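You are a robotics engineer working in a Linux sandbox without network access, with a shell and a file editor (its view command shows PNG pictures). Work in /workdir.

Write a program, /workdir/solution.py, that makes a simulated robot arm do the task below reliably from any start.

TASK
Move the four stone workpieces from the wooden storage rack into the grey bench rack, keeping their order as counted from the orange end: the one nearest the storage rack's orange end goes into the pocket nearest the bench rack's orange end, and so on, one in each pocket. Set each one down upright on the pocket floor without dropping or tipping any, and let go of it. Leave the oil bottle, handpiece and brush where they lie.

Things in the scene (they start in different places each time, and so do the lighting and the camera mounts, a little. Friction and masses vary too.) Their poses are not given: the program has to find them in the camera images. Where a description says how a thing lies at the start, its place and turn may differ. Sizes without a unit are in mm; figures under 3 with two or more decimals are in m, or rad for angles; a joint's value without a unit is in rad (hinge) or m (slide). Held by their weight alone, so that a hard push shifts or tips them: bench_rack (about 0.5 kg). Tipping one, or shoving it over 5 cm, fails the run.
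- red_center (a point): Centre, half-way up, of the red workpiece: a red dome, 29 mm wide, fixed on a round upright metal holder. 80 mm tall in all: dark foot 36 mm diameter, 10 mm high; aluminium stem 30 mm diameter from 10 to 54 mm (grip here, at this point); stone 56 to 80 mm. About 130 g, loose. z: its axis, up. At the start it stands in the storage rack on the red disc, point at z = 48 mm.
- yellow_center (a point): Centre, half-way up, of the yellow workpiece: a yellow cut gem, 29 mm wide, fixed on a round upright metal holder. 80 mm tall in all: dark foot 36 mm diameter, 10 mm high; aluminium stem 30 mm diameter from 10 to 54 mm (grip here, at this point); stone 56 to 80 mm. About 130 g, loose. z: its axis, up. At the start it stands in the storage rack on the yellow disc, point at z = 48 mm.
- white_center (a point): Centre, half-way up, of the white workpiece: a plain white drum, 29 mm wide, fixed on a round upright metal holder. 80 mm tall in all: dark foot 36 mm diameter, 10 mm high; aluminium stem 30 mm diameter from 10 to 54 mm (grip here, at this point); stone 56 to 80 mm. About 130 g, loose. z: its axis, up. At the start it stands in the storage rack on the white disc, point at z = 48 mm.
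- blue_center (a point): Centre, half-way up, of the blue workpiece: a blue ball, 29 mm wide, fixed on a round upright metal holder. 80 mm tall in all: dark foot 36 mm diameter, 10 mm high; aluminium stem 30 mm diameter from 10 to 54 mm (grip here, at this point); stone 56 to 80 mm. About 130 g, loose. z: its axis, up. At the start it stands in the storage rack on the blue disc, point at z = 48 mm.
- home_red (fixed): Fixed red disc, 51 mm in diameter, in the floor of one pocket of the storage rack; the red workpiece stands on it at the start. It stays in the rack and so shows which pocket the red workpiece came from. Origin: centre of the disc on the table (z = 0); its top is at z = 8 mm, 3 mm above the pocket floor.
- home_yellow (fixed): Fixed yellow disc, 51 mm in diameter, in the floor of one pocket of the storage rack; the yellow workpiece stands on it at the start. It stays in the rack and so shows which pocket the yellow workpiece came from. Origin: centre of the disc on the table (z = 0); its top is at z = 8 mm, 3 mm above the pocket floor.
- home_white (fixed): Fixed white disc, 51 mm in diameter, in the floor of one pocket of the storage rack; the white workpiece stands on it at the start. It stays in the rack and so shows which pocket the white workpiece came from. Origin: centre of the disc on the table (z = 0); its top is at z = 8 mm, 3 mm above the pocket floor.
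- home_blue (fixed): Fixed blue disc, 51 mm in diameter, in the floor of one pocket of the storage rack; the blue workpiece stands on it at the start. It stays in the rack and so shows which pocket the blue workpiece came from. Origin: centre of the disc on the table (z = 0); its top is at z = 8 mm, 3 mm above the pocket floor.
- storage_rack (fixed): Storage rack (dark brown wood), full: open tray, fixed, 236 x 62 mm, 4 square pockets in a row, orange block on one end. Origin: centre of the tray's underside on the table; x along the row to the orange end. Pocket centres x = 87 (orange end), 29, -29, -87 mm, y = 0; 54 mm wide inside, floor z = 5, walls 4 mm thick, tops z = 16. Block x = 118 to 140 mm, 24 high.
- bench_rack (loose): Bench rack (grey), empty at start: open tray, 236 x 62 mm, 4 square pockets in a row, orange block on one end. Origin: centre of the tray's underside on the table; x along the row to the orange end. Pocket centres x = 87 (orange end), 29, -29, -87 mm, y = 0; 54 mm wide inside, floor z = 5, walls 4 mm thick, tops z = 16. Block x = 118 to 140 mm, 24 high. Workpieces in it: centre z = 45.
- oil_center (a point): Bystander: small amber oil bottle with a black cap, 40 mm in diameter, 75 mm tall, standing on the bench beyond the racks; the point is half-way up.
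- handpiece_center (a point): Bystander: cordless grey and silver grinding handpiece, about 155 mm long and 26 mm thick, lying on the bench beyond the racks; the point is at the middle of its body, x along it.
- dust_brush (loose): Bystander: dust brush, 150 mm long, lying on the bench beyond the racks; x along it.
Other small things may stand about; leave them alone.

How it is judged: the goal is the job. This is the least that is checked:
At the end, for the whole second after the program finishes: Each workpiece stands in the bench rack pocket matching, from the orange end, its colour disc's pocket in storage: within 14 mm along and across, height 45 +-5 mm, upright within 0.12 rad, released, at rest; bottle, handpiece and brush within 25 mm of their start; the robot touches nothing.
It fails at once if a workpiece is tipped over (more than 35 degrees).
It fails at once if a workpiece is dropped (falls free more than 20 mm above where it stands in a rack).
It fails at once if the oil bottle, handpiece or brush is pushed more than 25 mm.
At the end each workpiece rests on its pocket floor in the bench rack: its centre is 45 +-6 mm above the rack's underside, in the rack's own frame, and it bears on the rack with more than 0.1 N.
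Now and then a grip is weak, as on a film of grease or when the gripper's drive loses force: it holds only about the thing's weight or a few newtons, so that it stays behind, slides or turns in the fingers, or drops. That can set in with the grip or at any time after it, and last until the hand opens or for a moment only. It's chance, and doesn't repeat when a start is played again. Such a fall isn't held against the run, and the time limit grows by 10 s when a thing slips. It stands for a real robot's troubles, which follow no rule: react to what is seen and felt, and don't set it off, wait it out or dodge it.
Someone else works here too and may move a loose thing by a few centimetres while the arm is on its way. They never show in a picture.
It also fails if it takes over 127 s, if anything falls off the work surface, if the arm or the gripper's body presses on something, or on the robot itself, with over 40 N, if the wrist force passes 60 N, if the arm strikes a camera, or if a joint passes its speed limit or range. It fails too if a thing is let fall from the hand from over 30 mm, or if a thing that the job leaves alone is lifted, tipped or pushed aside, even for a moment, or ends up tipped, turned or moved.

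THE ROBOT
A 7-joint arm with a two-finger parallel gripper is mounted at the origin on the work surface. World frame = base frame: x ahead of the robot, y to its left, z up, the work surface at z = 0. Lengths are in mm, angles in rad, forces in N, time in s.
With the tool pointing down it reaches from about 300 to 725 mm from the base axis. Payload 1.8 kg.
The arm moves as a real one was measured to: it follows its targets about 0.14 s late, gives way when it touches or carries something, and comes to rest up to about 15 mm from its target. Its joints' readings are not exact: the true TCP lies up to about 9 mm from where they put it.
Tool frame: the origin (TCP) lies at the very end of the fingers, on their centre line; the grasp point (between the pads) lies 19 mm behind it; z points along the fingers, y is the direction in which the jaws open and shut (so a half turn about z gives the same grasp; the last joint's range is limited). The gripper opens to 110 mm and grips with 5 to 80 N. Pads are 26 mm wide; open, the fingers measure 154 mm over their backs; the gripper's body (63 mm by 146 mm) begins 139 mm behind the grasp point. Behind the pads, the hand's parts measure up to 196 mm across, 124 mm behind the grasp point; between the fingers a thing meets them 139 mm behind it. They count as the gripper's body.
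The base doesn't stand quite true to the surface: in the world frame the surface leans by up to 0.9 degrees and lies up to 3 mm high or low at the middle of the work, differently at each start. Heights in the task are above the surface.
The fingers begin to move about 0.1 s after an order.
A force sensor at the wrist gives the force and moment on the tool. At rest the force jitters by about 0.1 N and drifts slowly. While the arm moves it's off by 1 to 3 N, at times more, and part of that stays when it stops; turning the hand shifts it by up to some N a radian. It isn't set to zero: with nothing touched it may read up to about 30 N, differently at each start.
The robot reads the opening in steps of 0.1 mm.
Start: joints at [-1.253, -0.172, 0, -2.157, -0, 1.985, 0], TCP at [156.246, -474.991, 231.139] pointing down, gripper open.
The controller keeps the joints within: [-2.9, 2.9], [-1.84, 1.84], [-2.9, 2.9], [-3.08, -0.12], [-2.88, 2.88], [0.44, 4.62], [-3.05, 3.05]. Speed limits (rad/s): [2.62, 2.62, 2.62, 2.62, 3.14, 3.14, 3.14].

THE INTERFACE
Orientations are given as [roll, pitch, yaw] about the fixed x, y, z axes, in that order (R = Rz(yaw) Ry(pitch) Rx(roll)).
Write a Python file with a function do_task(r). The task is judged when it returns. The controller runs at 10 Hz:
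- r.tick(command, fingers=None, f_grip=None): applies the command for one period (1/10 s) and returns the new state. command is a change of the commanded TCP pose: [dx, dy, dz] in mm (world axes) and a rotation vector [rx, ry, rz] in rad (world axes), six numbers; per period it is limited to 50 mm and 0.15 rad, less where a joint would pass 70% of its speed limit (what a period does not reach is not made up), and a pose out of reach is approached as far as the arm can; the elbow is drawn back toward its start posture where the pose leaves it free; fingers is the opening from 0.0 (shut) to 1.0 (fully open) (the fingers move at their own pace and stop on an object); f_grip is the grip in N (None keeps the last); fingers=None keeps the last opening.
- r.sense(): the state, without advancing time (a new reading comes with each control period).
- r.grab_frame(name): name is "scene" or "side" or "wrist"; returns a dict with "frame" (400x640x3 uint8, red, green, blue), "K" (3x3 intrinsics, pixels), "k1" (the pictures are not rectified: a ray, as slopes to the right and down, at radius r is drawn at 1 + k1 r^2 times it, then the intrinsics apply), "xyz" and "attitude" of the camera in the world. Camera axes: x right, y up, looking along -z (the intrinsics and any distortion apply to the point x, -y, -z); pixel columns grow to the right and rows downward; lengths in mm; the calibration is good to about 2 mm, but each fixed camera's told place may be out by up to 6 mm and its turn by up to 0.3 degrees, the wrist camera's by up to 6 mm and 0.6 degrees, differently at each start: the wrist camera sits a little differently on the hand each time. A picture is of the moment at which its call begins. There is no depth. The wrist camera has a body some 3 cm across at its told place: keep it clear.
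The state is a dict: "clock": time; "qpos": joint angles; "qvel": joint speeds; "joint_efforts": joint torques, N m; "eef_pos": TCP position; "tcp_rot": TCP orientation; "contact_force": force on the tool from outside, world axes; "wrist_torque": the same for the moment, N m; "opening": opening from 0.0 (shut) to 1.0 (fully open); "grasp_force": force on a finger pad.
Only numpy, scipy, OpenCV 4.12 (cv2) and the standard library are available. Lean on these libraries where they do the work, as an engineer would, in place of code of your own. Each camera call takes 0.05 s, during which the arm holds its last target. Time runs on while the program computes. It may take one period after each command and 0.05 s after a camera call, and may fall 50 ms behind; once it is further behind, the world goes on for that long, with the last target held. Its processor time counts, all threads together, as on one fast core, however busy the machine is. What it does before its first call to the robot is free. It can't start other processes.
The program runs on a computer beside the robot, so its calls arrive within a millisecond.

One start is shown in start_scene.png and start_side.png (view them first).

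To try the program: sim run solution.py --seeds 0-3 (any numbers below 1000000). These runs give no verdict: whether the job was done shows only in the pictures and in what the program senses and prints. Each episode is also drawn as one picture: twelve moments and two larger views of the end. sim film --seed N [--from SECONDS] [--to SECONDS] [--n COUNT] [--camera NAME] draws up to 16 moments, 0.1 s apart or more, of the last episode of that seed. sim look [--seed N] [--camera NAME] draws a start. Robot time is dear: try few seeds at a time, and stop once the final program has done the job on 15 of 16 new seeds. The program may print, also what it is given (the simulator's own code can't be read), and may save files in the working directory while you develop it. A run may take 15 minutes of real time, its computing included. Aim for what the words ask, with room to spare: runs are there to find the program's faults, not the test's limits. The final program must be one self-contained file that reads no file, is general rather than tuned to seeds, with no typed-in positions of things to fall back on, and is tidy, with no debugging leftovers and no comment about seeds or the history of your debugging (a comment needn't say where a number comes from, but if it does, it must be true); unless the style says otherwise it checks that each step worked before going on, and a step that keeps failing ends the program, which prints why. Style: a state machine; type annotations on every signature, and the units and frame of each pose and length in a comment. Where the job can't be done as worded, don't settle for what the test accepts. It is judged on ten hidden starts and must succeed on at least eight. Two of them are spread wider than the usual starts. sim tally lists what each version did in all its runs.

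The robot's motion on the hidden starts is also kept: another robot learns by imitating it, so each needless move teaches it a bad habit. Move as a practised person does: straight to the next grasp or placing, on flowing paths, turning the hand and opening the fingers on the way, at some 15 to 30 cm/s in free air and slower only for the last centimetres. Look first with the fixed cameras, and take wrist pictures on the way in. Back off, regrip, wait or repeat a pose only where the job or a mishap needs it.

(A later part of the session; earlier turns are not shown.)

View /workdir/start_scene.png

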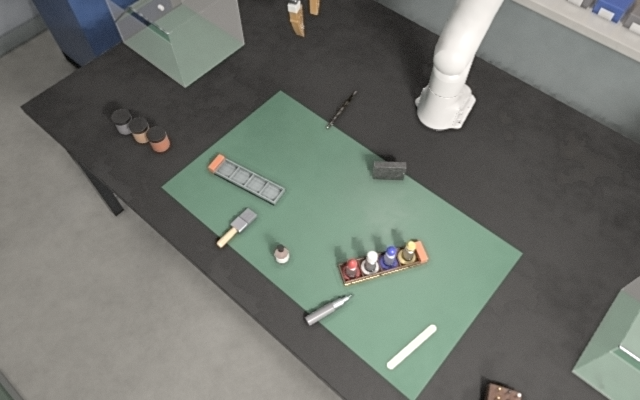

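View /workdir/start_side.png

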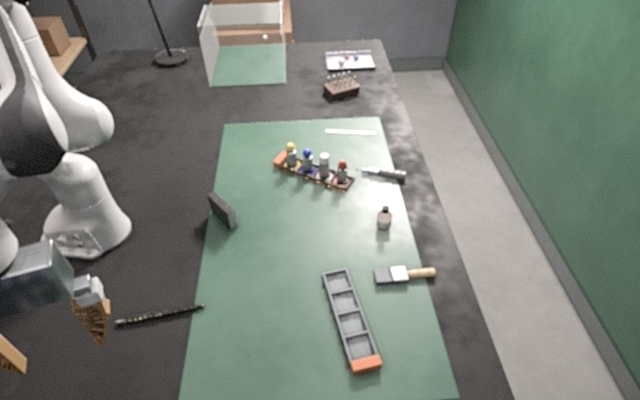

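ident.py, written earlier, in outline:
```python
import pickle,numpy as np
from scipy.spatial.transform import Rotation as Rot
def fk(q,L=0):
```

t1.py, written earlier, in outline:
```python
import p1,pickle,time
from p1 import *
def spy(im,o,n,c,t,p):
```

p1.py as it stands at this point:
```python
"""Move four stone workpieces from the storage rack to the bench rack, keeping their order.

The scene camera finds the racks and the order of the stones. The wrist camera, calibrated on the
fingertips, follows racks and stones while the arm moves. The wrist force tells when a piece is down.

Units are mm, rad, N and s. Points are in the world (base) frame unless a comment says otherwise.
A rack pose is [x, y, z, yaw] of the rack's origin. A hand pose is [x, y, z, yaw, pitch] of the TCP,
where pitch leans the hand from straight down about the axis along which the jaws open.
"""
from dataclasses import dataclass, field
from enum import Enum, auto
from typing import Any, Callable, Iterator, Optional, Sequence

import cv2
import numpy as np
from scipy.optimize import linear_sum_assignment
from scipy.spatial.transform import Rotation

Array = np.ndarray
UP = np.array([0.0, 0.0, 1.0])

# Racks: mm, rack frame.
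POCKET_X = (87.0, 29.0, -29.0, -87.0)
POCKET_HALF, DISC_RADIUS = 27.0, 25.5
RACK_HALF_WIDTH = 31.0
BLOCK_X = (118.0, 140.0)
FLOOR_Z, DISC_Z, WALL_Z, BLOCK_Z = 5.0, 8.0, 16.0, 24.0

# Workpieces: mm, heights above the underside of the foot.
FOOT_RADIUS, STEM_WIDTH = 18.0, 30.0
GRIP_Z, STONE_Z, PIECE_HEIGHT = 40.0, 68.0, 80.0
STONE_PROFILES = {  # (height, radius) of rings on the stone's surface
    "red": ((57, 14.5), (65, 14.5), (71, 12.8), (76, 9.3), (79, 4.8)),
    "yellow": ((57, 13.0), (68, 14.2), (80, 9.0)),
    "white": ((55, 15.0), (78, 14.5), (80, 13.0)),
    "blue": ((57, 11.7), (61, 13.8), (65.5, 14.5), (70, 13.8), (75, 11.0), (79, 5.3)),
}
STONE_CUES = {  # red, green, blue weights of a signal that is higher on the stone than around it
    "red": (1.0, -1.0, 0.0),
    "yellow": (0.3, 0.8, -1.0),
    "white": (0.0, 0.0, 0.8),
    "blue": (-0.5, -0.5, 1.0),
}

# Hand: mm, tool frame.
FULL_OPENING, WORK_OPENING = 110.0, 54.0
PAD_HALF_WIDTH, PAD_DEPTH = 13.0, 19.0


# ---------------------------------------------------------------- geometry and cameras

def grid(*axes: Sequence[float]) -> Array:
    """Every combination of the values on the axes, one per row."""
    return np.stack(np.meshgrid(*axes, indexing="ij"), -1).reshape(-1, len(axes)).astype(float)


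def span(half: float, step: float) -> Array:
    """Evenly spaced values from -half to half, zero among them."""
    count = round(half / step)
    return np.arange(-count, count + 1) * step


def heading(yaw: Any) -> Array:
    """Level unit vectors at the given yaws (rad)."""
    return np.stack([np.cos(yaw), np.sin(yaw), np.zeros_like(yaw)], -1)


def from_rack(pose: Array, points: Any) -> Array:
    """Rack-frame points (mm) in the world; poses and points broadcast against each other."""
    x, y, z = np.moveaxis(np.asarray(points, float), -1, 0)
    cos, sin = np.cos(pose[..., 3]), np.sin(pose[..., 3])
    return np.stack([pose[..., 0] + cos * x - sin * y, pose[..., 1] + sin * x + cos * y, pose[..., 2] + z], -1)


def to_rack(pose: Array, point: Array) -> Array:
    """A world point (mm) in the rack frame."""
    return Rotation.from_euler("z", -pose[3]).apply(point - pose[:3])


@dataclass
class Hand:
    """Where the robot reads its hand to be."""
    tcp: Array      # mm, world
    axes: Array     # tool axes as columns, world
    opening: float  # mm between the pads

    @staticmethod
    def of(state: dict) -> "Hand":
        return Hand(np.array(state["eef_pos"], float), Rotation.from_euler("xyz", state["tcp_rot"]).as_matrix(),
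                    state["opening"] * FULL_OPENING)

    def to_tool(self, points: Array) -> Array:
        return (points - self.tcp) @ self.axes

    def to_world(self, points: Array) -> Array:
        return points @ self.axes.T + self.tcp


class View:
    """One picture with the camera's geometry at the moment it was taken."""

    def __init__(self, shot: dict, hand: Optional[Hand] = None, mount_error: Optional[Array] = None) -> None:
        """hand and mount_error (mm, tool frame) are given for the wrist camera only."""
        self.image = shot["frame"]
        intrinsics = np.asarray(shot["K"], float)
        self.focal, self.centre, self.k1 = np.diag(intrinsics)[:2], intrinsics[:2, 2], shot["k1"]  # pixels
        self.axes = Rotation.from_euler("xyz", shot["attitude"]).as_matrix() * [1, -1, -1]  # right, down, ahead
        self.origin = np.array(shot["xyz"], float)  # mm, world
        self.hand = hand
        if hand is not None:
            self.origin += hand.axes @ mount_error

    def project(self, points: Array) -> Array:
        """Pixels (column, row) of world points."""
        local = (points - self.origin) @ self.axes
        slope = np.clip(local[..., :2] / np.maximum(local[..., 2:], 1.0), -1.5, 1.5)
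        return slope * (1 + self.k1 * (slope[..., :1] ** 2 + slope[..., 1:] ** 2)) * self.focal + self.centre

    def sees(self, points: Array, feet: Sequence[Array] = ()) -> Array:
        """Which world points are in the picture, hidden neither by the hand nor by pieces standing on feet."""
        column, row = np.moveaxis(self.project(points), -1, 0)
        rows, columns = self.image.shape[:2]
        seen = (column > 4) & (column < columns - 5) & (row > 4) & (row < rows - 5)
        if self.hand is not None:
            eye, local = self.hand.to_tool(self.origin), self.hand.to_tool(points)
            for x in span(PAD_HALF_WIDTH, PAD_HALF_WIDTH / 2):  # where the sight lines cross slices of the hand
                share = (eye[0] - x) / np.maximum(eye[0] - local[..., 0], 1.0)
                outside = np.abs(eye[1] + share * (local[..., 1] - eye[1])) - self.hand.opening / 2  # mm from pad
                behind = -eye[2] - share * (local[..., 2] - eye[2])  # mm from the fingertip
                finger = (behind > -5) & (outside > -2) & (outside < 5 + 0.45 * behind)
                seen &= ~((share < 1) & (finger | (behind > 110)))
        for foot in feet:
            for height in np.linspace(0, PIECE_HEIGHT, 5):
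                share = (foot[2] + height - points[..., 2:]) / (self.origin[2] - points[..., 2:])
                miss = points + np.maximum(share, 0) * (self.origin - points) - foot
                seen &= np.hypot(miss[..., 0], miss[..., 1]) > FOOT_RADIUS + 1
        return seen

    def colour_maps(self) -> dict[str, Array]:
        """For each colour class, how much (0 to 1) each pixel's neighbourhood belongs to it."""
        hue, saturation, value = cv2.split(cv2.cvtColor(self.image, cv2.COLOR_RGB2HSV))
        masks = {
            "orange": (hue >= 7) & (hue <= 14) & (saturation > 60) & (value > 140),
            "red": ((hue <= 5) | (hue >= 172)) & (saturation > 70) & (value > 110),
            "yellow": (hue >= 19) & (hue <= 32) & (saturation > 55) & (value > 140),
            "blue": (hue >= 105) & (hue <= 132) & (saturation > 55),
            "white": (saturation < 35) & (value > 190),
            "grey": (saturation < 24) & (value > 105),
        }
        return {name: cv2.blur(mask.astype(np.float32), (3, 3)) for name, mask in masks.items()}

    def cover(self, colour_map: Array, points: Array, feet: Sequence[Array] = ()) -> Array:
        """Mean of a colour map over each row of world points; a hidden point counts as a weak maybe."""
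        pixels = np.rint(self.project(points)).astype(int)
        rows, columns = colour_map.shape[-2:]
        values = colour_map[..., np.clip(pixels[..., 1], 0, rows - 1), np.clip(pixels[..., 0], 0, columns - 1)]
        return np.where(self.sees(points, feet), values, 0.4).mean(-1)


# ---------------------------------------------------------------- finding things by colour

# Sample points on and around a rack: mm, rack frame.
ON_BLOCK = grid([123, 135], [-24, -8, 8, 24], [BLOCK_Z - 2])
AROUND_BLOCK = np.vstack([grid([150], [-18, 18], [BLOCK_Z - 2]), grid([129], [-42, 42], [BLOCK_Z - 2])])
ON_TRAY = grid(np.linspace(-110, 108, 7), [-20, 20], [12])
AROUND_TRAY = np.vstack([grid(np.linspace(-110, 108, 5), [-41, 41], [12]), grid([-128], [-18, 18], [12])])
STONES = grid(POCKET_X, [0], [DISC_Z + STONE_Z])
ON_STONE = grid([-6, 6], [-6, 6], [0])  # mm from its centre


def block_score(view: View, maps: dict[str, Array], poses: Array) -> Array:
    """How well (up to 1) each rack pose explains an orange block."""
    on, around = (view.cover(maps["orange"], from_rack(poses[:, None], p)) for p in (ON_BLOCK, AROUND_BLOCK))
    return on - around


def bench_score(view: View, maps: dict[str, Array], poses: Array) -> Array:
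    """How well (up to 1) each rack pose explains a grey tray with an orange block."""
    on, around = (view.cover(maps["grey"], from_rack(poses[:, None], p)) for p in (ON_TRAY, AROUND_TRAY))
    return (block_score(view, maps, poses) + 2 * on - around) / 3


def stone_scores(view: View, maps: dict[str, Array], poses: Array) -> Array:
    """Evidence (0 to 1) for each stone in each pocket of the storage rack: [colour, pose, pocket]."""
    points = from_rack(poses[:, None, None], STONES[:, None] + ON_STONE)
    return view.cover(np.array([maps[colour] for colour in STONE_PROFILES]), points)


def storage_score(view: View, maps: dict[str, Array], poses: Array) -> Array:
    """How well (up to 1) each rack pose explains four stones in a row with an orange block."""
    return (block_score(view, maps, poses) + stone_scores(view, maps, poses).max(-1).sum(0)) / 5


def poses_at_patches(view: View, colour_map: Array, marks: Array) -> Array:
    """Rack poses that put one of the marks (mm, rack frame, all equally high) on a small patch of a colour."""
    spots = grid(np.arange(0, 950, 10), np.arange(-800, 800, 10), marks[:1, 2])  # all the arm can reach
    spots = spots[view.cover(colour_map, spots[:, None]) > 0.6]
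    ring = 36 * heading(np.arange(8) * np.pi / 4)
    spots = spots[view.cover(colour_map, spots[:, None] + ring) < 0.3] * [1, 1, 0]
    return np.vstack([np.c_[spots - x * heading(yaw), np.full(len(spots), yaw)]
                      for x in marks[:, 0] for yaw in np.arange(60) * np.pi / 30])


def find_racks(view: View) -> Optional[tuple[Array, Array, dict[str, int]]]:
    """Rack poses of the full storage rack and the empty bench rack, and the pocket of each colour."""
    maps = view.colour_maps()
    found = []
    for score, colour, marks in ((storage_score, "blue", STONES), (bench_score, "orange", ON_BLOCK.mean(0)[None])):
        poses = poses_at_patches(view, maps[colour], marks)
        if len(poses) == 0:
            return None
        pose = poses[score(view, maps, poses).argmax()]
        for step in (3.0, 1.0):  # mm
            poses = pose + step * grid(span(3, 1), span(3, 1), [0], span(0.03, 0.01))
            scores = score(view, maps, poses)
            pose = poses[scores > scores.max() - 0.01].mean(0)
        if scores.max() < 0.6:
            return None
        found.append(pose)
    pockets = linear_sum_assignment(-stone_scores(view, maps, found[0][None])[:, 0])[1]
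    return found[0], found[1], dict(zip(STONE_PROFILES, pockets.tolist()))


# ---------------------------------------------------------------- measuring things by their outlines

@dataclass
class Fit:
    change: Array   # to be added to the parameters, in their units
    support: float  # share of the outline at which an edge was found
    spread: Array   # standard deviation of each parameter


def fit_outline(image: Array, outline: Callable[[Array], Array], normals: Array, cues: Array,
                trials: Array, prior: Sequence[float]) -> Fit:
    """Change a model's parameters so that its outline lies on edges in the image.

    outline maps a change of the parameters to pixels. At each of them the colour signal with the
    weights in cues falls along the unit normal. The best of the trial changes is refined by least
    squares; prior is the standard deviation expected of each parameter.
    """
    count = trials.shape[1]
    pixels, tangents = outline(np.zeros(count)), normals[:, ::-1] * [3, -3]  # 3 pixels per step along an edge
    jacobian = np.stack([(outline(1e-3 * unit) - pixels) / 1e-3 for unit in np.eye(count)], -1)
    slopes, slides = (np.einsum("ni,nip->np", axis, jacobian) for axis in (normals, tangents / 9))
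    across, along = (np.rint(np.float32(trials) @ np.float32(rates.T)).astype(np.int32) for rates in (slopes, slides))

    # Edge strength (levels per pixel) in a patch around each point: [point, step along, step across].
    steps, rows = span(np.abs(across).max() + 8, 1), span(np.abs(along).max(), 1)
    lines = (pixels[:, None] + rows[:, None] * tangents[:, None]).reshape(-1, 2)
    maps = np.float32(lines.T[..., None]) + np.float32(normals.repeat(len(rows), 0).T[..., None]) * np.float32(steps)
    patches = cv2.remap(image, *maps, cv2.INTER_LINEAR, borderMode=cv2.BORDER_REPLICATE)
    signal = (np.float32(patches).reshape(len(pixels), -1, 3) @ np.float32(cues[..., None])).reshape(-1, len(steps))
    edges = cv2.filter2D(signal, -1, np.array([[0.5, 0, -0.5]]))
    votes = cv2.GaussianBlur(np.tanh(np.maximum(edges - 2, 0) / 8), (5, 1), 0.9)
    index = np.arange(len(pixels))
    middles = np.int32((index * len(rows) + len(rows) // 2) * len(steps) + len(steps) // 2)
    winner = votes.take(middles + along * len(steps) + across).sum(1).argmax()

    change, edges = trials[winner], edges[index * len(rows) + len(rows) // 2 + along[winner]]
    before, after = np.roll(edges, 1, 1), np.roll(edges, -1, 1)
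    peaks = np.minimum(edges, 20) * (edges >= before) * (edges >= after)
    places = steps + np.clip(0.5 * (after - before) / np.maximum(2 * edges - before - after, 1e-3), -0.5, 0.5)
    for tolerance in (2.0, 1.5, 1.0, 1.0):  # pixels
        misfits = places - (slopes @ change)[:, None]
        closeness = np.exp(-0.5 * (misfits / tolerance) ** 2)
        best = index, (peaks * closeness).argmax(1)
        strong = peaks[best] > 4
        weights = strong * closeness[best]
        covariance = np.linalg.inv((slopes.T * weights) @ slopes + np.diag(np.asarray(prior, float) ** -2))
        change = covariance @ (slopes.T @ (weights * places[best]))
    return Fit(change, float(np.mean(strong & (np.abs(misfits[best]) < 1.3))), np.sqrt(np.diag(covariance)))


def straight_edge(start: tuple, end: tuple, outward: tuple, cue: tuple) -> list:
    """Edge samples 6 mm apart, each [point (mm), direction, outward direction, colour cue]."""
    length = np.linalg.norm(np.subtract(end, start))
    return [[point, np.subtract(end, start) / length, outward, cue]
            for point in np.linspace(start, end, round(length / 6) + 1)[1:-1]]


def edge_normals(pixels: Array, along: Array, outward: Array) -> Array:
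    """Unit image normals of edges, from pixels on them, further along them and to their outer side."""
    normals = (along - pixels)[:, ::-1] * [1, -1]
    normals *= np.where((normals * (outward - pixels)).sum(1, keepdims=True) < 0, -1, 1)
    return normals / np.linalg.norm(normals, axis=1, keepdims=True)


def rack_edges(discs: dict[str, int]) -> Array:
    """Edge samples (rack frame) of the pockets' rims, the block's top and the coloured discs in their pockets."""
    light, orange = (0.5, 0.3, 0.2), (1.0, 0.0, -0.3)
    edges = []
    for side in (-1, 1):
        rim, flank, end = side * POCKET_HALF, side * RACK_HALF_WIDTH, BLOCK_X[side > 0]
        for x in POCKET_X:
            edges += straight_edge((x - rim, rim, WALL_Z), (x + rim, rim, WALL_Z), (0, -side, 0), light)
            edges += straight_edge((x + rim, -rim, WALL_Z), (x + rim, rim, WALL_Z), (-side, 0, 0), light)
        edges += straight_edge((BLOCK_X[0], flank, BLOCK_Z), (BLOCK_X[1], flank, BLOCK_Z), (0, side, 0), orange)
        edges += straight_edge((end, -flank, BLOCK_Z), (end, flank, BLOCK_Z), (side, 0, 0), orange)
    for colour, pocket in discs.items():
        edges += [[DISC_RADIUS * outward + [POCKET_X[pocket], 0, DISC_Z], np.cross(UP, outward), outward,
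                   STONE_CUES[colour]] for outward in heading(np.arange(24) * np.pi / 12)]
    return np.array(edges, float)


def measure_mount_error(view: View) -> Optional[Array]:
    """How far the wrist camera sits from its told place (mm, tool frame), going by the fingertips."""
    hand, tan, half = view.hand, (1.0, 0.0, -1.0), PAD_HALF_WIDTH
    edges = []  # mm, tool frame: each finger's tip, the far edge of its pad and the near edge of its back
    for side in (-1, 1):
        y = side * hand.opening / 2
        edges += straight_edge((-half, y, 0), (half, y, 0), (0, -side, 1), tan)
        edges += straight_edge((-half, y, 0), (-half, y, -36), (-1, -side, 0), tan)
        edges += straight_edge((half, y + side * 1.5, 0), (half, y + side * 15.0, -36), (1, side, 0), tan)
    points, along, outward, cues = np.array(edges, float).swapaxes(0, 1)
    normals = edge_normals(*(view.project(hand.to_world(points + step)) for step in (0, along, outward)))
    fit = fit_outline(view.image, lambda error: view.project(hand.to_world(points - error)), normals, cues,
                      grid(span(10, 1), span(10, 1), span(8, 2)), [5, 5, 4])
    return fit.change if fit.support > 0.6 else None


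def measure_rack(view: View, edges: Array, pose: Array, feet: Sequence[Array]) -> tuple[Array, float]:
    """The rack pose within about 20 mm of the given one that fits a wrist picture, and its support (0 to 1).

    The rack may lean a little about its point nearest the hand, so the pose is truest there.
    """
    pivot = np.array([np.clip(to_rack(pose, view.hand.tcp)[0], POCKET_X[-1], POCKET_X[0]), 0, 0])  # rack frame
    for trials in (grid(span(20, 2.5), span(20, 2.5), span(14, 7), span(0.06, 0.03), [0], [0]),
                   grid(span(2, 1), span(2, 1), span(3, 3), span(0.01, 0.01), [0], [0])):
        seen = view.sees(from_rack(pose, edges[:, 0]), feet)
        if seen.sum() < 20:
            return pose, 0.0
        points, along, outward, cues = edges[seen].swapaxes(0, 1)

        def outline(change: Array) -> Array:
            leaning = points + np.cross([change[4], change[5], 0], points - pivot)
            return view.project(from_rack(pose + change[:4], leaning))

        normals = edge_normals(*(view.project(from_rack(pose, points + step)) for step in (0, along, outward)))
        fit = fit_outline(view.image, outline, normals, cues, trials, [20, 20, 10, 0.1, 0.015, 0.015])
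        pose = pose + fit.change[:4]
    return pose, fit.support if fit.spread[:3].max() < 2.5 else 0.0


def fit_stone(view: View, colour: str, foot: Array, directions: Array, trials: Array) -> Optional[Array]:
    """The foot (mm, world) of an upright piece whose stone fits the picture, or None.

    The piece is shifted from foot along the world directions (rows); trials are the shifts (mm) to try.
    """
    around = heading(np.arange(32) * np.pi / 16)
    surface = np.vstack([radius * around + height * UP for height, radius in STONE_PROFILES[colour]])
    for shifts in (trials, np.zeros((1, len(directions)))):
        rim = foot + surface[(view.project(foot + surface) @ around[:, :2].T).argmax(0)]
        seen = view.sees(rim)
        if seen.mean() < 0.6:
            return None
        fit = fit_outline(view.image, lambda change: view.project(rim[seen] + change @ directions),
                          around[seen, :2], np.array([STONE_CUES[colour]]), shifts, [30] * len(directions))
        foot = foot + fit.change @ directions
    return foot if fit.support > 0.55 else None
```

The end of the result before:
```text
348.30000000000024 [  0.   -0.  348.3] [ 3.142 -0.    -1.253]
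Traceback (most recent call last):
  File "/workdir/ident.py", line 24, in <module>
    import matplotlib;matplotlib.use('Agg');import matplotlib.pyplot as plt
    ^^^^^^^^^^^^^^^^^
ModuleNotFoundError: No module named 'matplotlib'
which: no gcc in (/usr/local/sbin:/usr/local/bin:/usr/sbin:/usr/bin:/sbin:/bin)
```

```bash
cd /workdir; cat > id2.py <<'E'
from ident import *
import cv2
im=np.full((1400,1950,3),255,'u1')
for k,n in enumerate(('probe',0,1)):
    o=load(n);T=[];E=[];V=[]
    for s,p,R in o:
        q=s['qpos'].copy()
        for _ in range(3):
            x,Rx,J=fk(q,L);J[:3]/=1000;q+=np.linalg.pinv(J)@np.r_[(p-x)/1000,(R*Rot.from_matrix(Rx.T)).as_rotvec()]
        T.append(s['clock']);E.append(q-s['qpos']);V.append(s['qvel'])
    print(np.ptp([s['qpos'] for s,_,_ in o],axis=0));T=np.array(T);m=T<13
    for j in range(7):
        sc=800 if j==6 else 1400
        for y,c in ((T*0,(200,200,200)),(np.array(E)[:,j],(255,0,0)),(np.array(V)[:,j]*.1,(0,0,255))):
            cv2.polylines(im,[np.int32(np.c_[T[m]*50+650*k,100+200*j-y[m]*sc])],False,c,1,16)
cv2.imwrite('m.png',im)
E
python3 id2.py
```

View /workdir/m.png

```text
[1.29  0.722 0.565 0.45  0.173 0.384 1.813]
[1.429 1.205 0.631 1.047 0.304 0.488 2.108]
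[1.715 0.938 0.568 0.773 0.289 0.525 1.22 ]
```

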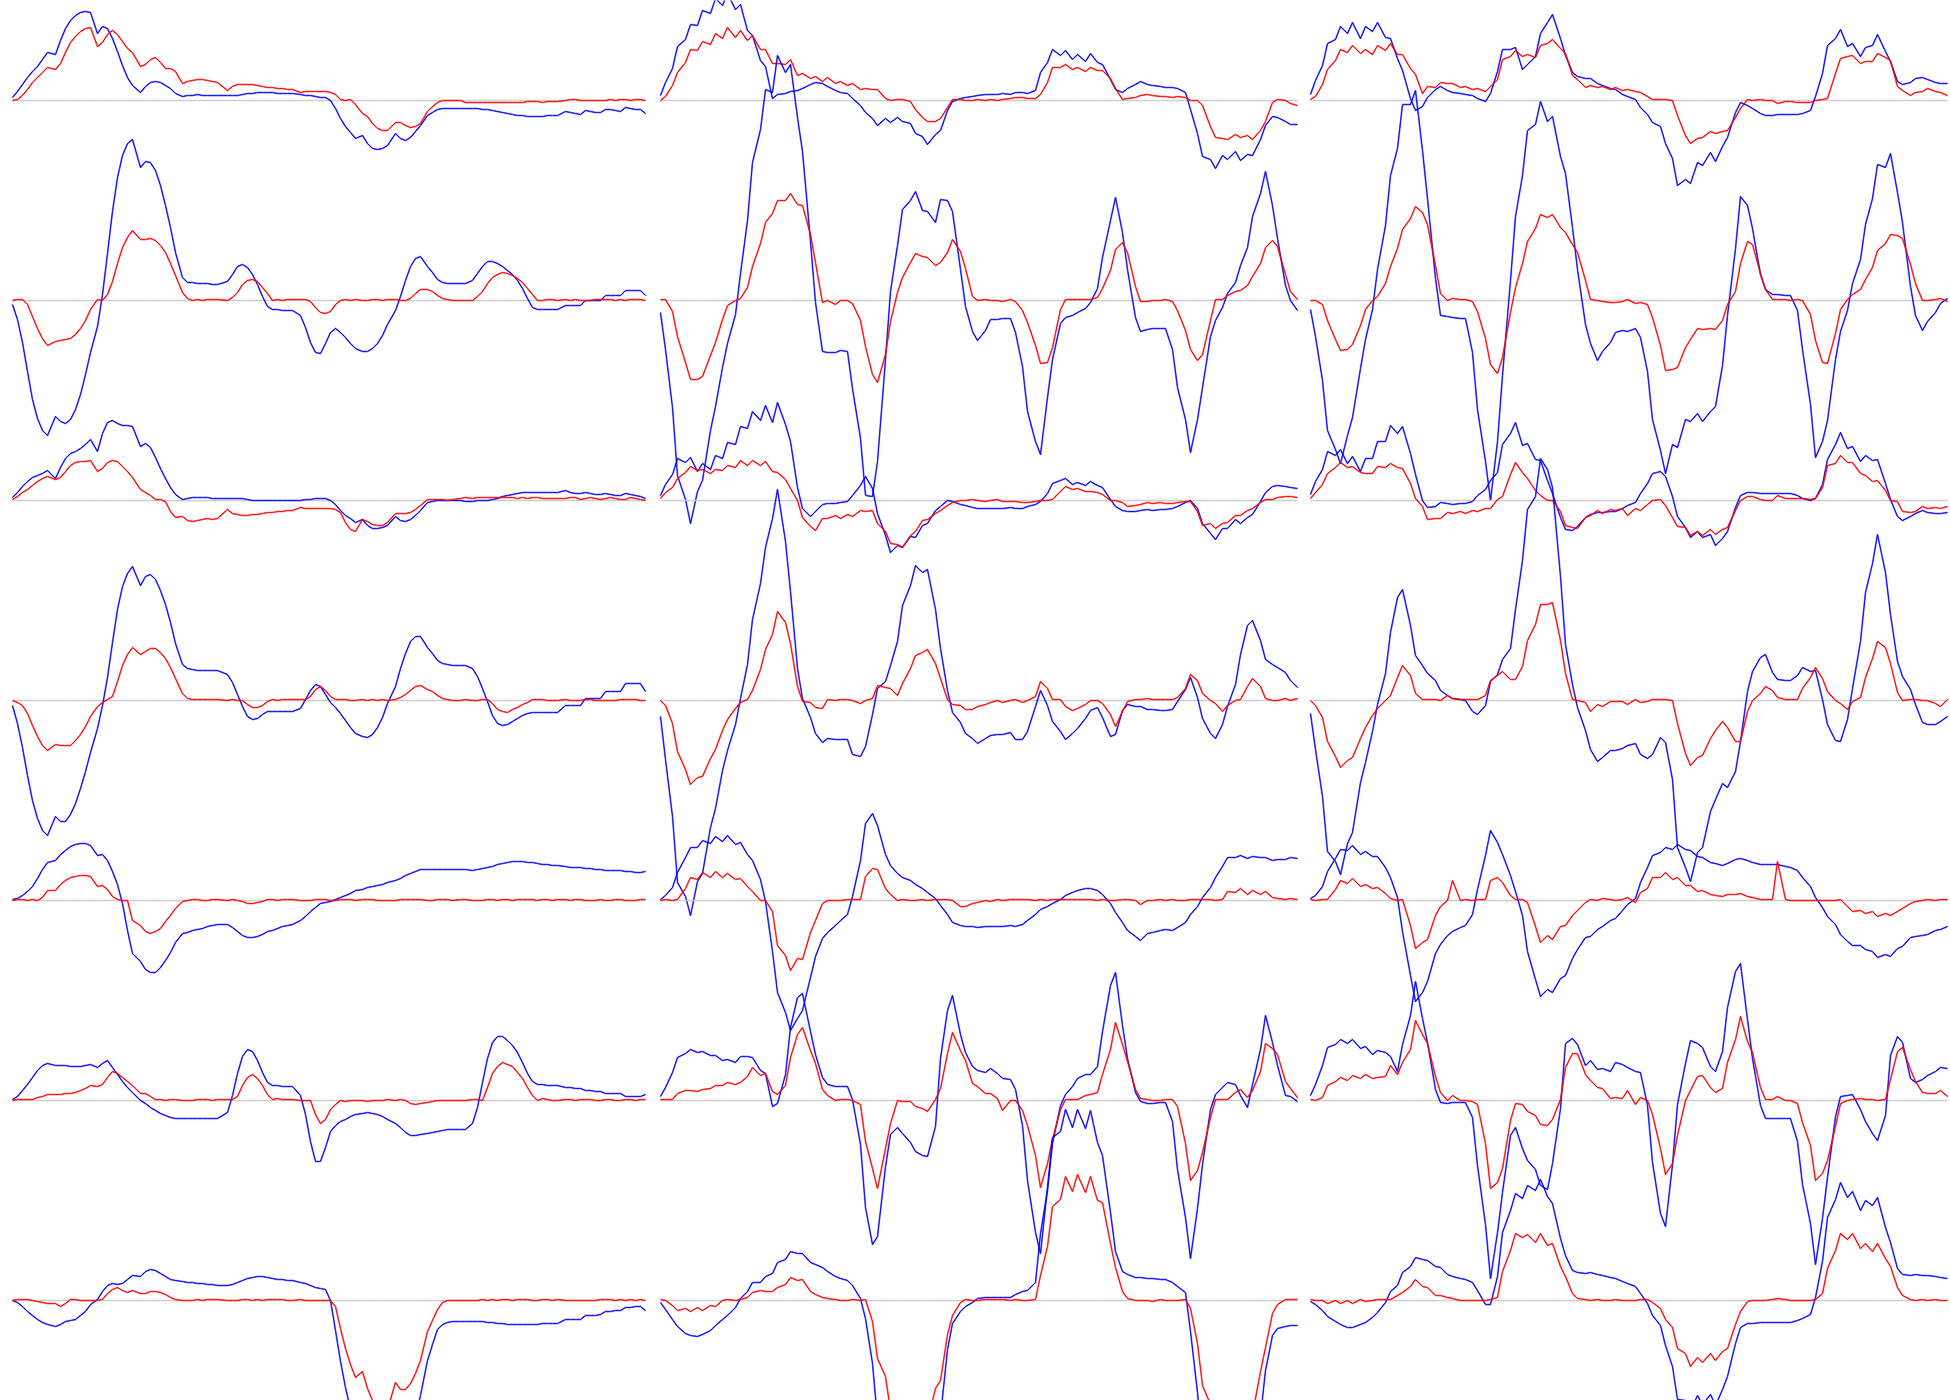

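```bash
cd /workdir; cat > sur.py <<'E'
from ident import *
from scipy.optimize import least_squares
Q0=s0['qpos']
def JM(q):
    R=np.eye(3);p=np.zeros(3);Z=[];P=[]
    for (a,d,al),t in zip(DH,q):
        p=p+R[:,0]*a;ca=1-abs(al);c,s=np.cos(t),np.sin(t)
        R=R@np.array([[c,-s,0],[s*ca,c*ca,-al],[s*al,c*al,ca]]);p=p+R[:,2]*d;Z.append(R[:,2]);P.append(p)
    Z=np.array(Z);P=np.array(P)/1000;M=np.zeros((7,7))
    for m,c,n in ((4,P[2],3),(3.5,P[3],4),(3,P[4],5),(2,P[6]+Z[6]*.12,7)):
        j=np.cross(Z,c-P);j[n:]=0;M+=m*j@j.T
    return np.vstack([np.cross(Z,P[6]+Z[6]*L/1000-P).T,Z.T]),M
def ik(q,p,R,g):
    J=JM(q)[0];q=q+g*(np.eye(7)-np.linalg.pinv(J)@J)@(Q0-q)
    for _ in range(2):
        x,Rx,J=fk(q,L);J[:3]/=1000;q=q+np.linalg.pinv(J)@np.r_[(p-x)/1000,(R*Rot.from_matrix(Rx.T)).as_rotvec()]
    return q
P0=np.r_[40,30,50,25,35,25,10, 4,6,5,5,3,2,1, .5,.8,.5,.8,.6,.4,.3, 750,15,37,2, 1,.15]
def mats(P,q):
    J,M=JM(q);A=J[:3].T@J[:3];B=J[3:].T@J[3:];I=np.eye(7);c=lambda i:P[:,i,None,None]
    return P[:,:7,None]*I+c(21)*A+c(22)*B,P[:,7:14,None]*I+c(23)*A+c(24)*B,c(25)*M+c(26)*I,J
def adv(P,m,q,v,qa,qb,T,w=0):
    K,D,M,J=m;h=.0125;n=max(1,round(T/h));mv=lambda A,x:(A@x[...,None])[...,0]
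    for i in range(n):
        rhs=mv(M,v)+h*(mv(K,qa+(qb-qa)*(i+1)/n-q)-w*J[2]);A=M+h*D+h*h*K;u=np.abs(v)+.01
        for _ in range(5):
            u=np.linalg.solve(A+np.eye(7)*(h*P[:,14:21]/(np.abs(u)+2e-4))[...,None],rhs[...,None])[...,0]
        v=u;q=q+h*v
    return q,v
if __name__=='__main__':
    data=[load('probe'),load(0)[:52],load(1)[:50]]
    def qds(o,g):
        q=Q0;r=[]
        for s,p,R in o: q=ik(q,p,R,g);r.append(q)
        return np.array(r)
    gs=[.02,.03,.04,.05,.06,.08,.1];er=[np.std(qds(data[0],g)[:-1,2]-[s['qpos'][2] for s,_,_ in data[0][1:]]) for g in gs];print(er);g=gs[np.argmin(er)]
    QD=[qds(o,g) for o in data]
    def run(P):
        out=[]
        for o,qd in zip(data,QD):
            q=np.tile(Q0,(len(P),1));v=q*0;pr=Q0;t=o[0][0]['clock']-.1
            for (s,_,_),d in zip(o,qd):
                m=mats(P,s['qpos']);w=1.3*(s['grasp_force']>5 and s['eef_pos'][2]>36)
                if s['clock']-t>.12:q,v=adv(P,m,q,v,pr,pr,s['clock']-t-.1,w)
                q,v=adv(P,m,q,v,pr,d,.1,w);pr=d;t=s['clock']
                out.append((q-s['qpos'])@m[3].T*[1000,1000,1000,200,200,100])
        return np.hstack(out)
    x=np.zeros(len(P0))
    for it in range(12):
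        r=run(P0*np.exp(x+np.vstack([x*0,.02*np.eye(len(x))])));Jr=(r[1:]-r[0]).T/.02
        print(r[0].reshape(-1,6).std(0))
        x=x-np.linalg.solve(Jr.T@Jr+30*np.eye(len(x)),Jr.T@r[0]+3*x)
    print(g,P0*np.exp(x));np.save('sur.npy',np.r_[P0*np.exp(x),g])
E
export OPENBLAS_NUM_THREADS=1; time python3 sur.py
```

```text
[np.float64(0.21735815739979736), np.float64(0.21807934038096197), np.float64(0.22007718979389862), np.float64(0.22238713657344114), np.float64(0.22461673465618825), np.float64(0.22839641453703127), np.float64(0.23126200545651163)]
[ 9.993 10.048 13.827  3.224  5.232  0.863]
[14.234 14.091 50.6    7.3    8.12   1.062]
[16.91   7.266 16.912  5.499  6.866  1.099]
[8.314 3.774 9.558 8.283 6.422 0.963]
[7.62  3.814 8.307 3.993 4.713 0.958]
[7.172 3.414 8.564 3.214 4.575 0.994]
[6.889 3.369 8.71  2.949 4.458 0.978]
[6.585 3.393 8.818 2.72  4.411 0.968]
[6.269 3.384 8.717 2.653 4.516 0.968]
[6.061 3.426 8.642 2.634 4.543 0.977]
[6.438 3.412 8.717 2.697 4.448 0.982]
[6.13  3.341 8.523 2.86  4.611 0.994]
0.02 [    124.129  185250.989    1021.879 1372081.009      42.541  108466.543      12.383    1528.638       3.441       8.007  182325.478     984.159       7.756       1.448       1.026   20333.666
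       0.519   49881.83      955.439       0.123       0.59  1108854.484  165711.99   162641.6     26391.239    3700.618       0.23 ]

real	0m5.746s
user	0m5.595s
sys	0m0.120s
```

```bash
cd /workdir; sed -i 's/@(Q0-q)$/@((Q0-q)*np.eye(7)[2])/; s/gs=\[.02,.03,.04,.05,.06,.08,.1\]/gs=[.03,.05,.07,.085,.1,.12,.15,.2]/' sur.py; export OPENBLAS_NUM_THREADS=1; time python3 sur.py
```

```text
[np.float64(0.077098591594848), np.float64(0.034682134103669895), np.float64(0.009158046213101371), np.float64(0.023513042940813196), np.float64(0.04062084023928312), np.float64(0.059937714136820176), np.float64(0.0822412296554123), np.float64(0.10733341162255511)]
[ 5.437 10.119  6.426  2.042  1.579  0.878]
[2.834 7.498 3.943 1.133 1.048 0.662]
[2.038 3.867 2.48  0.777 0.54  0.39 ]
[1.702 1.09  1.69  0.698 0.554 0.353]
[1.55  1.028 1.798 0.624 0.564 0.271]
[1.587 1.013 1.831 0.645 0.561 0.292]
[1.575 1.021 1.831 0.635 0.582 0.283]
[1.579 1.017 1.835 0.639 0.569 0.288]
[1.577 1.02  1.833 0.636 0.578 0.286]
[1.578 1.019 1.836 0.637 0.572 0.287]
[1.578 1.02  1.835 0.636 0.576 0.287]
[1.578 1.02  1.836 0.636 0.574 0.287]
0.07 [ 53.829  17.186  51.68    7.336  41.632  19.662  11.313   8.121   3.356   5.955   1.788   4.185   1.99    1.456   0.426   0.451   0.562   0.313   1.257   0.289   0.398 107.556   9.046   8.964
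   1.366   0.562   0.116]

real	0m5.612s
user	0m5.431s
sys	0m0.139s
```

```bash
cd /workdir; cat p1.py p2.py > m12.py; cat > tune.py <<'E'
from sur import *
import m12,sys,itertools
from m12 import hand_rotation,follow_arch
from multiprocessing import Pool
PP=np.load('sur.npy')
TAU=np.array([.14,.19,.13,.2,.10,.10,.12]);FR=np.array([.005,.018,.005,.022,.02,.012,.02])
def trial(kp,ki,lag,ft,ff,acc,lead,seed):
    m12.ACCELERATION=acc
    rng=np.random.default_rng(seed);P=PP[None,:-1].copy();P[:,14:21]*=rng.uniform(.7,1.4,7)
    def rp(sg):
        r=rng.uniform(440,730);a=sg*rng.uniform(.1,.6);return np.r_[r*np.cos(a),r*np.sin(a),30,rng.uniform(-.8,.8),0]
    q=Q0[None].copy();v=q*0;qd=Q0;t=np.r_[s0['eef_pos'],s0['tcp_rot'][2],0];I=np.zeros(6);e=I*0;n=0;hist=[t]*4;out=[];fr=np.zeros(7)
    for leg,sg in enumerate((1,-1,1)):
        g=rp(sg);st=t;path=list(follow_arch(t,lambda:g,130));E=[];lat=0
        for t in path+[g]*4:
            J=JM(q[0])[0];d=t-hist[0];dq=np.linalg.pinv(J)@np.r_[d[:3]/1000,0,0,d[3]]/.125
            fr=np.clip(fr+dq*.125/.01,-1,1)
            F=J@(ft*(TAU-.14)*dq+ff*FR*fr)*[1000,1000,1000,1,1,1]
            I=I+ki*e;u=F+I+kp*e+lead*np.r_[d[:3],0,0,d[3]]
            qn=ik(qd,t[:3]+u[:3],Rot.from_rotvec(u[3:])*hand_rotation(t),PP[-1]);m=mats(P,q[0]);w=.5*(leg==1)
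            q,v=adv(P,m,q,v,qd,qn,.1,w);qd=qn;n+=1;hist=[t]+hist[:3];l=lag-lead
            if n%2==0: q,v=adv(P,m,q,v,qn,qn,.05,w);l-=.2
            due=np.array([np.interp(l,range(4),c) for c in np.array(hist).T])
            x,R,_=fk(q[0],L);e=np.r_[due[:3]-x,(hand_rotation(due)*Rot.from_matrix(R.T)).as_rotvec()]
            E.append(np.r_[x-g[:3],np.linalg.norm(e[3:5])*1000])
            if x[2]<70: lat=max(lat,min(np.hypot(*(x-g[:3])[:2]),np.hypot(*(x-st[:3])[:2])))
        E=np.array(E);low=E[len(E)//2:];out.append([np.hypot(*low[low[:,2]<16,:2].T).max(),np.hypot(*E[-2,:2]),abs(E[-2,2]),-low[:,2].min(),E[-2,3],lat,len(path)])
    return out
def ev(a):
    o=np.vstack([trial(*a,s) for s in range(5)]);return a,o.mean(0),o.max(0)
if __name__=='__main__':
    np.set_printoptions(precision=1)
    G=[(kp,ki,lag,f,ff,acc,0) for kp in (0,.6,1.2) for ki in (0,.15,.3) for lag in (1.25,1.5,1.75) for f,ff in ((0,0),(1,0),(1,.7)) for acc in (450,)]
    R=Pool(4).map(ev,G)
    print(R[0])
    for k in ((0,0),(1,0),(1,.7)):
        for r in sorted([r for r in R if r[0][3:5]==k],key=lambda r:r[1][:4].sum())[:5]: print(*r)
E
export OPENBLAS_NUM_THREADS=1; time python3 tune.py
```

```text
((0, 0, 1.25, 0, 0, 450, 0), array([ 4.9,  2.9,  3.5,  4.9, 13.8,  5.4, 25.6]), array([ 6.9,  4.5,  6.3,  9. , 20.6,  7.5, 33. ]))
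(1.2, 0, 1.75, 0, 0, 450, 0) [ 2.   1.4  0.5  1.   5.9  2.6 25.6] [ 3.9  2.7  1.5  3.8  8.   4.9 33. ]
(1.2, 0, 1.5, 0, 0, 450, 0) [ 2.2  1.5  0.5  1.3  5.5  2.6 25.6] [ 4.2  3.   1.2  4.3  7.8  4.5 33. ]
(0.6, 0, 1.75, 0, 0, 450, 0) [ 2.8  1.4  0.9  1.   8.7  3.9 25.6] [ 4.5  2.7  2.1  2.5 12.5  6.7 33. ]
(0.6, 0, 1.5, 0, 0, 450, 0) [ 2.5  1.4  1.4  2.1  8.8  3.4 25.6] [ 4.9  2.8  2.8  4.3 12.6  5.3 33. ]
(1.2, 0.15, 1.5, 0, 0, 450, 0) [ 3.5  2.2  0.9  0.9  4.8  4.1 25.6] [ 5.   3.7  3.5  5.6 10.3  6.5 33. ]
(1.2, 0, 1.5, 1, 0, 450, 0) [ 2.3  1.2  0.7  0.1  5.3  8.1 25.6] [ 3.5  2.1  2.   1.9  8.2 12.  33. ]
(1.2, 0, 1.75, 1, 0, 450, 0) [ 2.1  1.2  0.8  0.4  5.4  8.6 25.6] [ 4.6  2.3  1.7  1.9  8.6 10.5 33. ]
(1.2, 0, 1.25, 1, 0, 450, 0) [ 3.   1.4  0.5  1.2  5.2  7.5 25.6] [ 6.1  2.5  1.3  4.   7.7 11.2 33. ]
(1.2, 0.15, 1.5, 1, 0, 450, 0) [ 4.1  2.3  1.9 -1.2  4.4  8.2 25.6] [ 5.7  4.5  3.2  1.9 11.3 14.7 33. ]
(1.2, 0.15, 1.25, 1, 0, 450, 0) [ 3.6  2.9  1.4  0.3  4.8  6.9 25.6] [ 5.8  5.8  3.1  4.6 12.4 11.3 33. ]
(1.2, 0.3, 1.5, 1, 0.7, 450, 0) [ 6.4  2.1  1.6  1.1  4.3 15.2 25.6] [12.9  4.5  4.5  5.  15.1 20.5 33. ]
(1.2, 0.3, 1.25, 1, 0.7, 450, 0) [ 6.1  2.   1.4  2.7  6.6 13.5 25.6] [12.   5.6  4.1  8.6 18.2 17.5 33. ]
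(1.2, 0.3, 1.75, 1, 0.7, 450, 0) [ 6.6  2.8  2.1  2.3  4.2 16.  25.6] [ 8.1  5.4  6.7  6.7 13.4 24.5 33. ]
(1.2, 0.15, 1.5, 1, 0.7, 450, 0) [ 7.3  3.4  1.3  2.   5.8 15.6 25.6] [13.6  6.5  3.4  4.9 14.5 20.1 33. ]
(1.2, 0.15, 1.25, 1, 0.7, 450, 0) [ 6.7  2.2  1.8  3.8  6.9 13.8 25.6] [12.   5.5  4.2  8.2 17.3 18.1 33. ]

real	0m22.074s
user	1m13.557s
sys	0m0.154s
```

```bash
cd /workdir; cat > t2.py <<'E'
from t1 import *
rows={c:[] for c in STONE_PROFILES}
for s in (0,1):
    log,fr=pickle.load(open(f'data/r{s}.pkl','rb'));done=set()
    for n,i,st,f in fr[2:]:
        l=log[i];v=View(f,Hand.of(st),l['mount'])
        for c,(k,p) in l['loc'].items():
            if k=='H' and st['eef_pos'][2]>110 and (c,0) not in done: ft=v.hand.to_world(p*[1,0,1]);key=0
            elif k!='H' and (c,1) not in done and i>30:
                ft=from_rack(l['P'][k],p);key=1;d=ft+68*UP-v.origin
                if np.hypot(*d[:2])<-d[2]*.62 or not v.sees(ft+70*UP+25*heading(np.arange(6.))).all(): continue
            else: continue
            calls.clear();r=fit_stone(v,c,ft,np.eye(3)[:2],grid(span(8,1),span(8,1)))
            if not calls: continue
            done.add((c,key));P=calls[-1][0];m=P.mean(0)
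            im=draw(cv2.getRectSubPix(f['frame'],(91,91),tuple(np.rint(m))),P-np.rint(m)+45,5)
            cv2.putText(im,"%.2f"%calls[-1][1].support,(5,20),0,.7,(255,255,255),2);rows[c].append(im)
cv2.imwrite('m.png',np.vstack([np.hstack((r+[np.zeros((455,455,3),'u1')]*4)[:4]) for r in rows.values()]))
E
python3 t2.py
```

View /workdir/m.png

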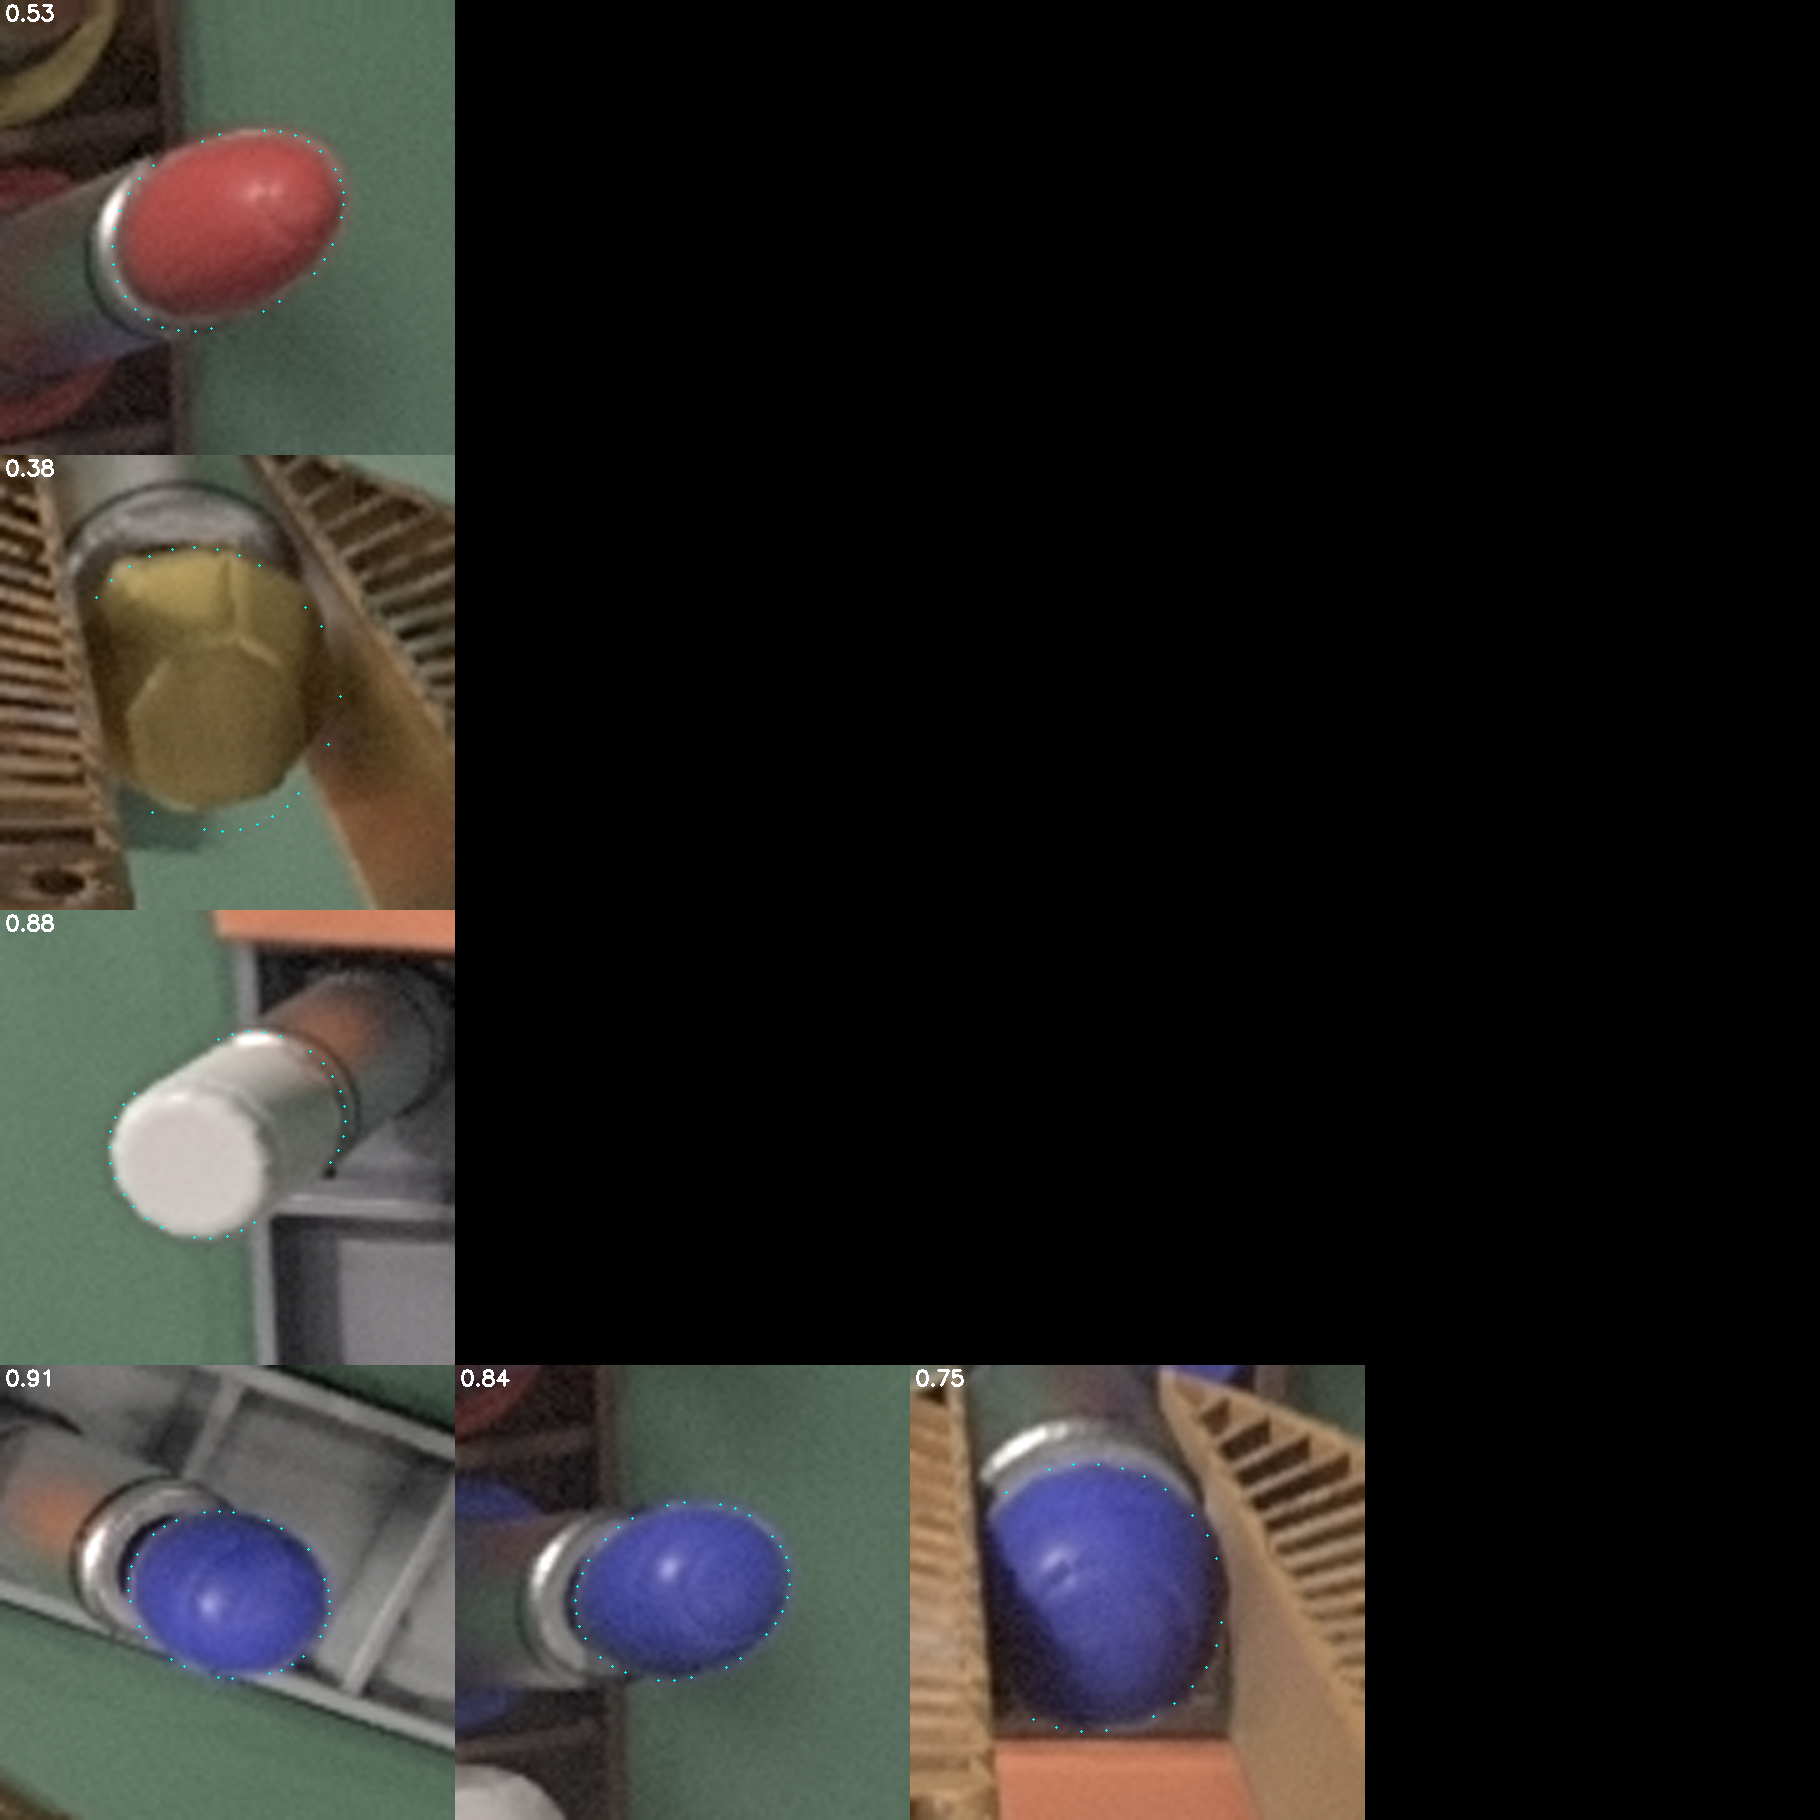

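```bash
cd /workdir; ls; python3 - <<'E'
s=open('p1.py').read()
s=s.replace("(outside > -2) &","(outside > 0) &").replace("if seen.mean() < 0.6:","if seen.mean() < 0.5:")
open('p1.py','w').write(s)
E
cat > t3.py <<'E'
from t1 import *
from multiprocessing import Pool
def job(c):
    V=[]
    for s in (0,1):
        log,fr=pickle.load(open(f'data/r{s}.pkl','rb'))
        for n,i,st,f in fr[2:]:
            l=log[i];v=View(f,Hand.of(st),l['mount']);k,p=l['loc'][c]
            if k=='H' or i<22: continue
            ft=from_rack(l['P'][k],p)
            if v.sees(ft+70*UP+18*heading(np.arange(6.))).all() and np.hypot(*(ft-v.origin)[:2])<200: V.append((v,ft))
    V=V[::max(1,len(V)//35)];Z=np.array([56,60,64,68,72,76,80.])
    R=np.interp(Z,*np.array(STONE_PROFILES[c]).T)
    def sc(R):
        STONE_PROFILES[c]=tuple(zip(Z,R));o=[]
        for v,ft in V:
            calls.clear();fit_stone(v,c,ft,np.eye(3)[:2],grid(span(6,1),span(6,1)));o.append(calls[-1][1].support+.02/np.sum(calls[-1][1].spread**2)/10)
        return np.mean(o)
    b=b0=sc(R)
    for st in (1,.5,.3):
        for d in [np.ones(7),*np.eye(7)]:
            for sg in (-1,1):
                while True:
                    q=sc(R+sg*st*d)
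                    if q>b+1e-3:b=q;R=R+sg*st*d
                    else:break
    return c,len(V),b0,b,R
for r in Pool(4).map(job,list(STONE_PROFILES)):print(r)
E
export OPENBLAS_NUM_THREADS=1; time python3 t3.py
```

```text
c2.py
cam.py
coarse.py
data
dev.py
go.sh
id2.py
ident.py
m.png
m12.py
m2.png
p1.py
p2.py
p3.py
pics
probe.py
rec.py
run.log
scene.png
show.py
side.png
snap.log
snap.py
start_scene.png
start_side.png
sur.npy
sur.py
t1.py
t2.py
tune.py
('red', 39, np.float64(0.4614392633223394), np.float64(0.8915947275917381), array([12.5 , 12.5 , 12.2 , 11.65, 11.6 ,  7.3 ,  2.8 ]))
('yellow', 46, np.float64(0.8063619789665061), np.float64(0.870246546871915), array([10.  , 12.33, 13.76, 14.2 , 12.47, 10.43,  8.3 ]))
('white', 48, np.float64(0.858284571754821), np.float64(0.9361916930597379), array([14.68, 14.39, 14.3 , 13.92, 13.63, 13.54, 12.5 ]))
('blue', 50, np.float64(0.7835682155385739), np.float64(0.9573114007830816), array([10.2 , 13.78, 12.77, 13.41, 10.18,  8.07,  3.8 ]))

real	0m5.084s
user	0m15.626s
sys	0m1.022s
```

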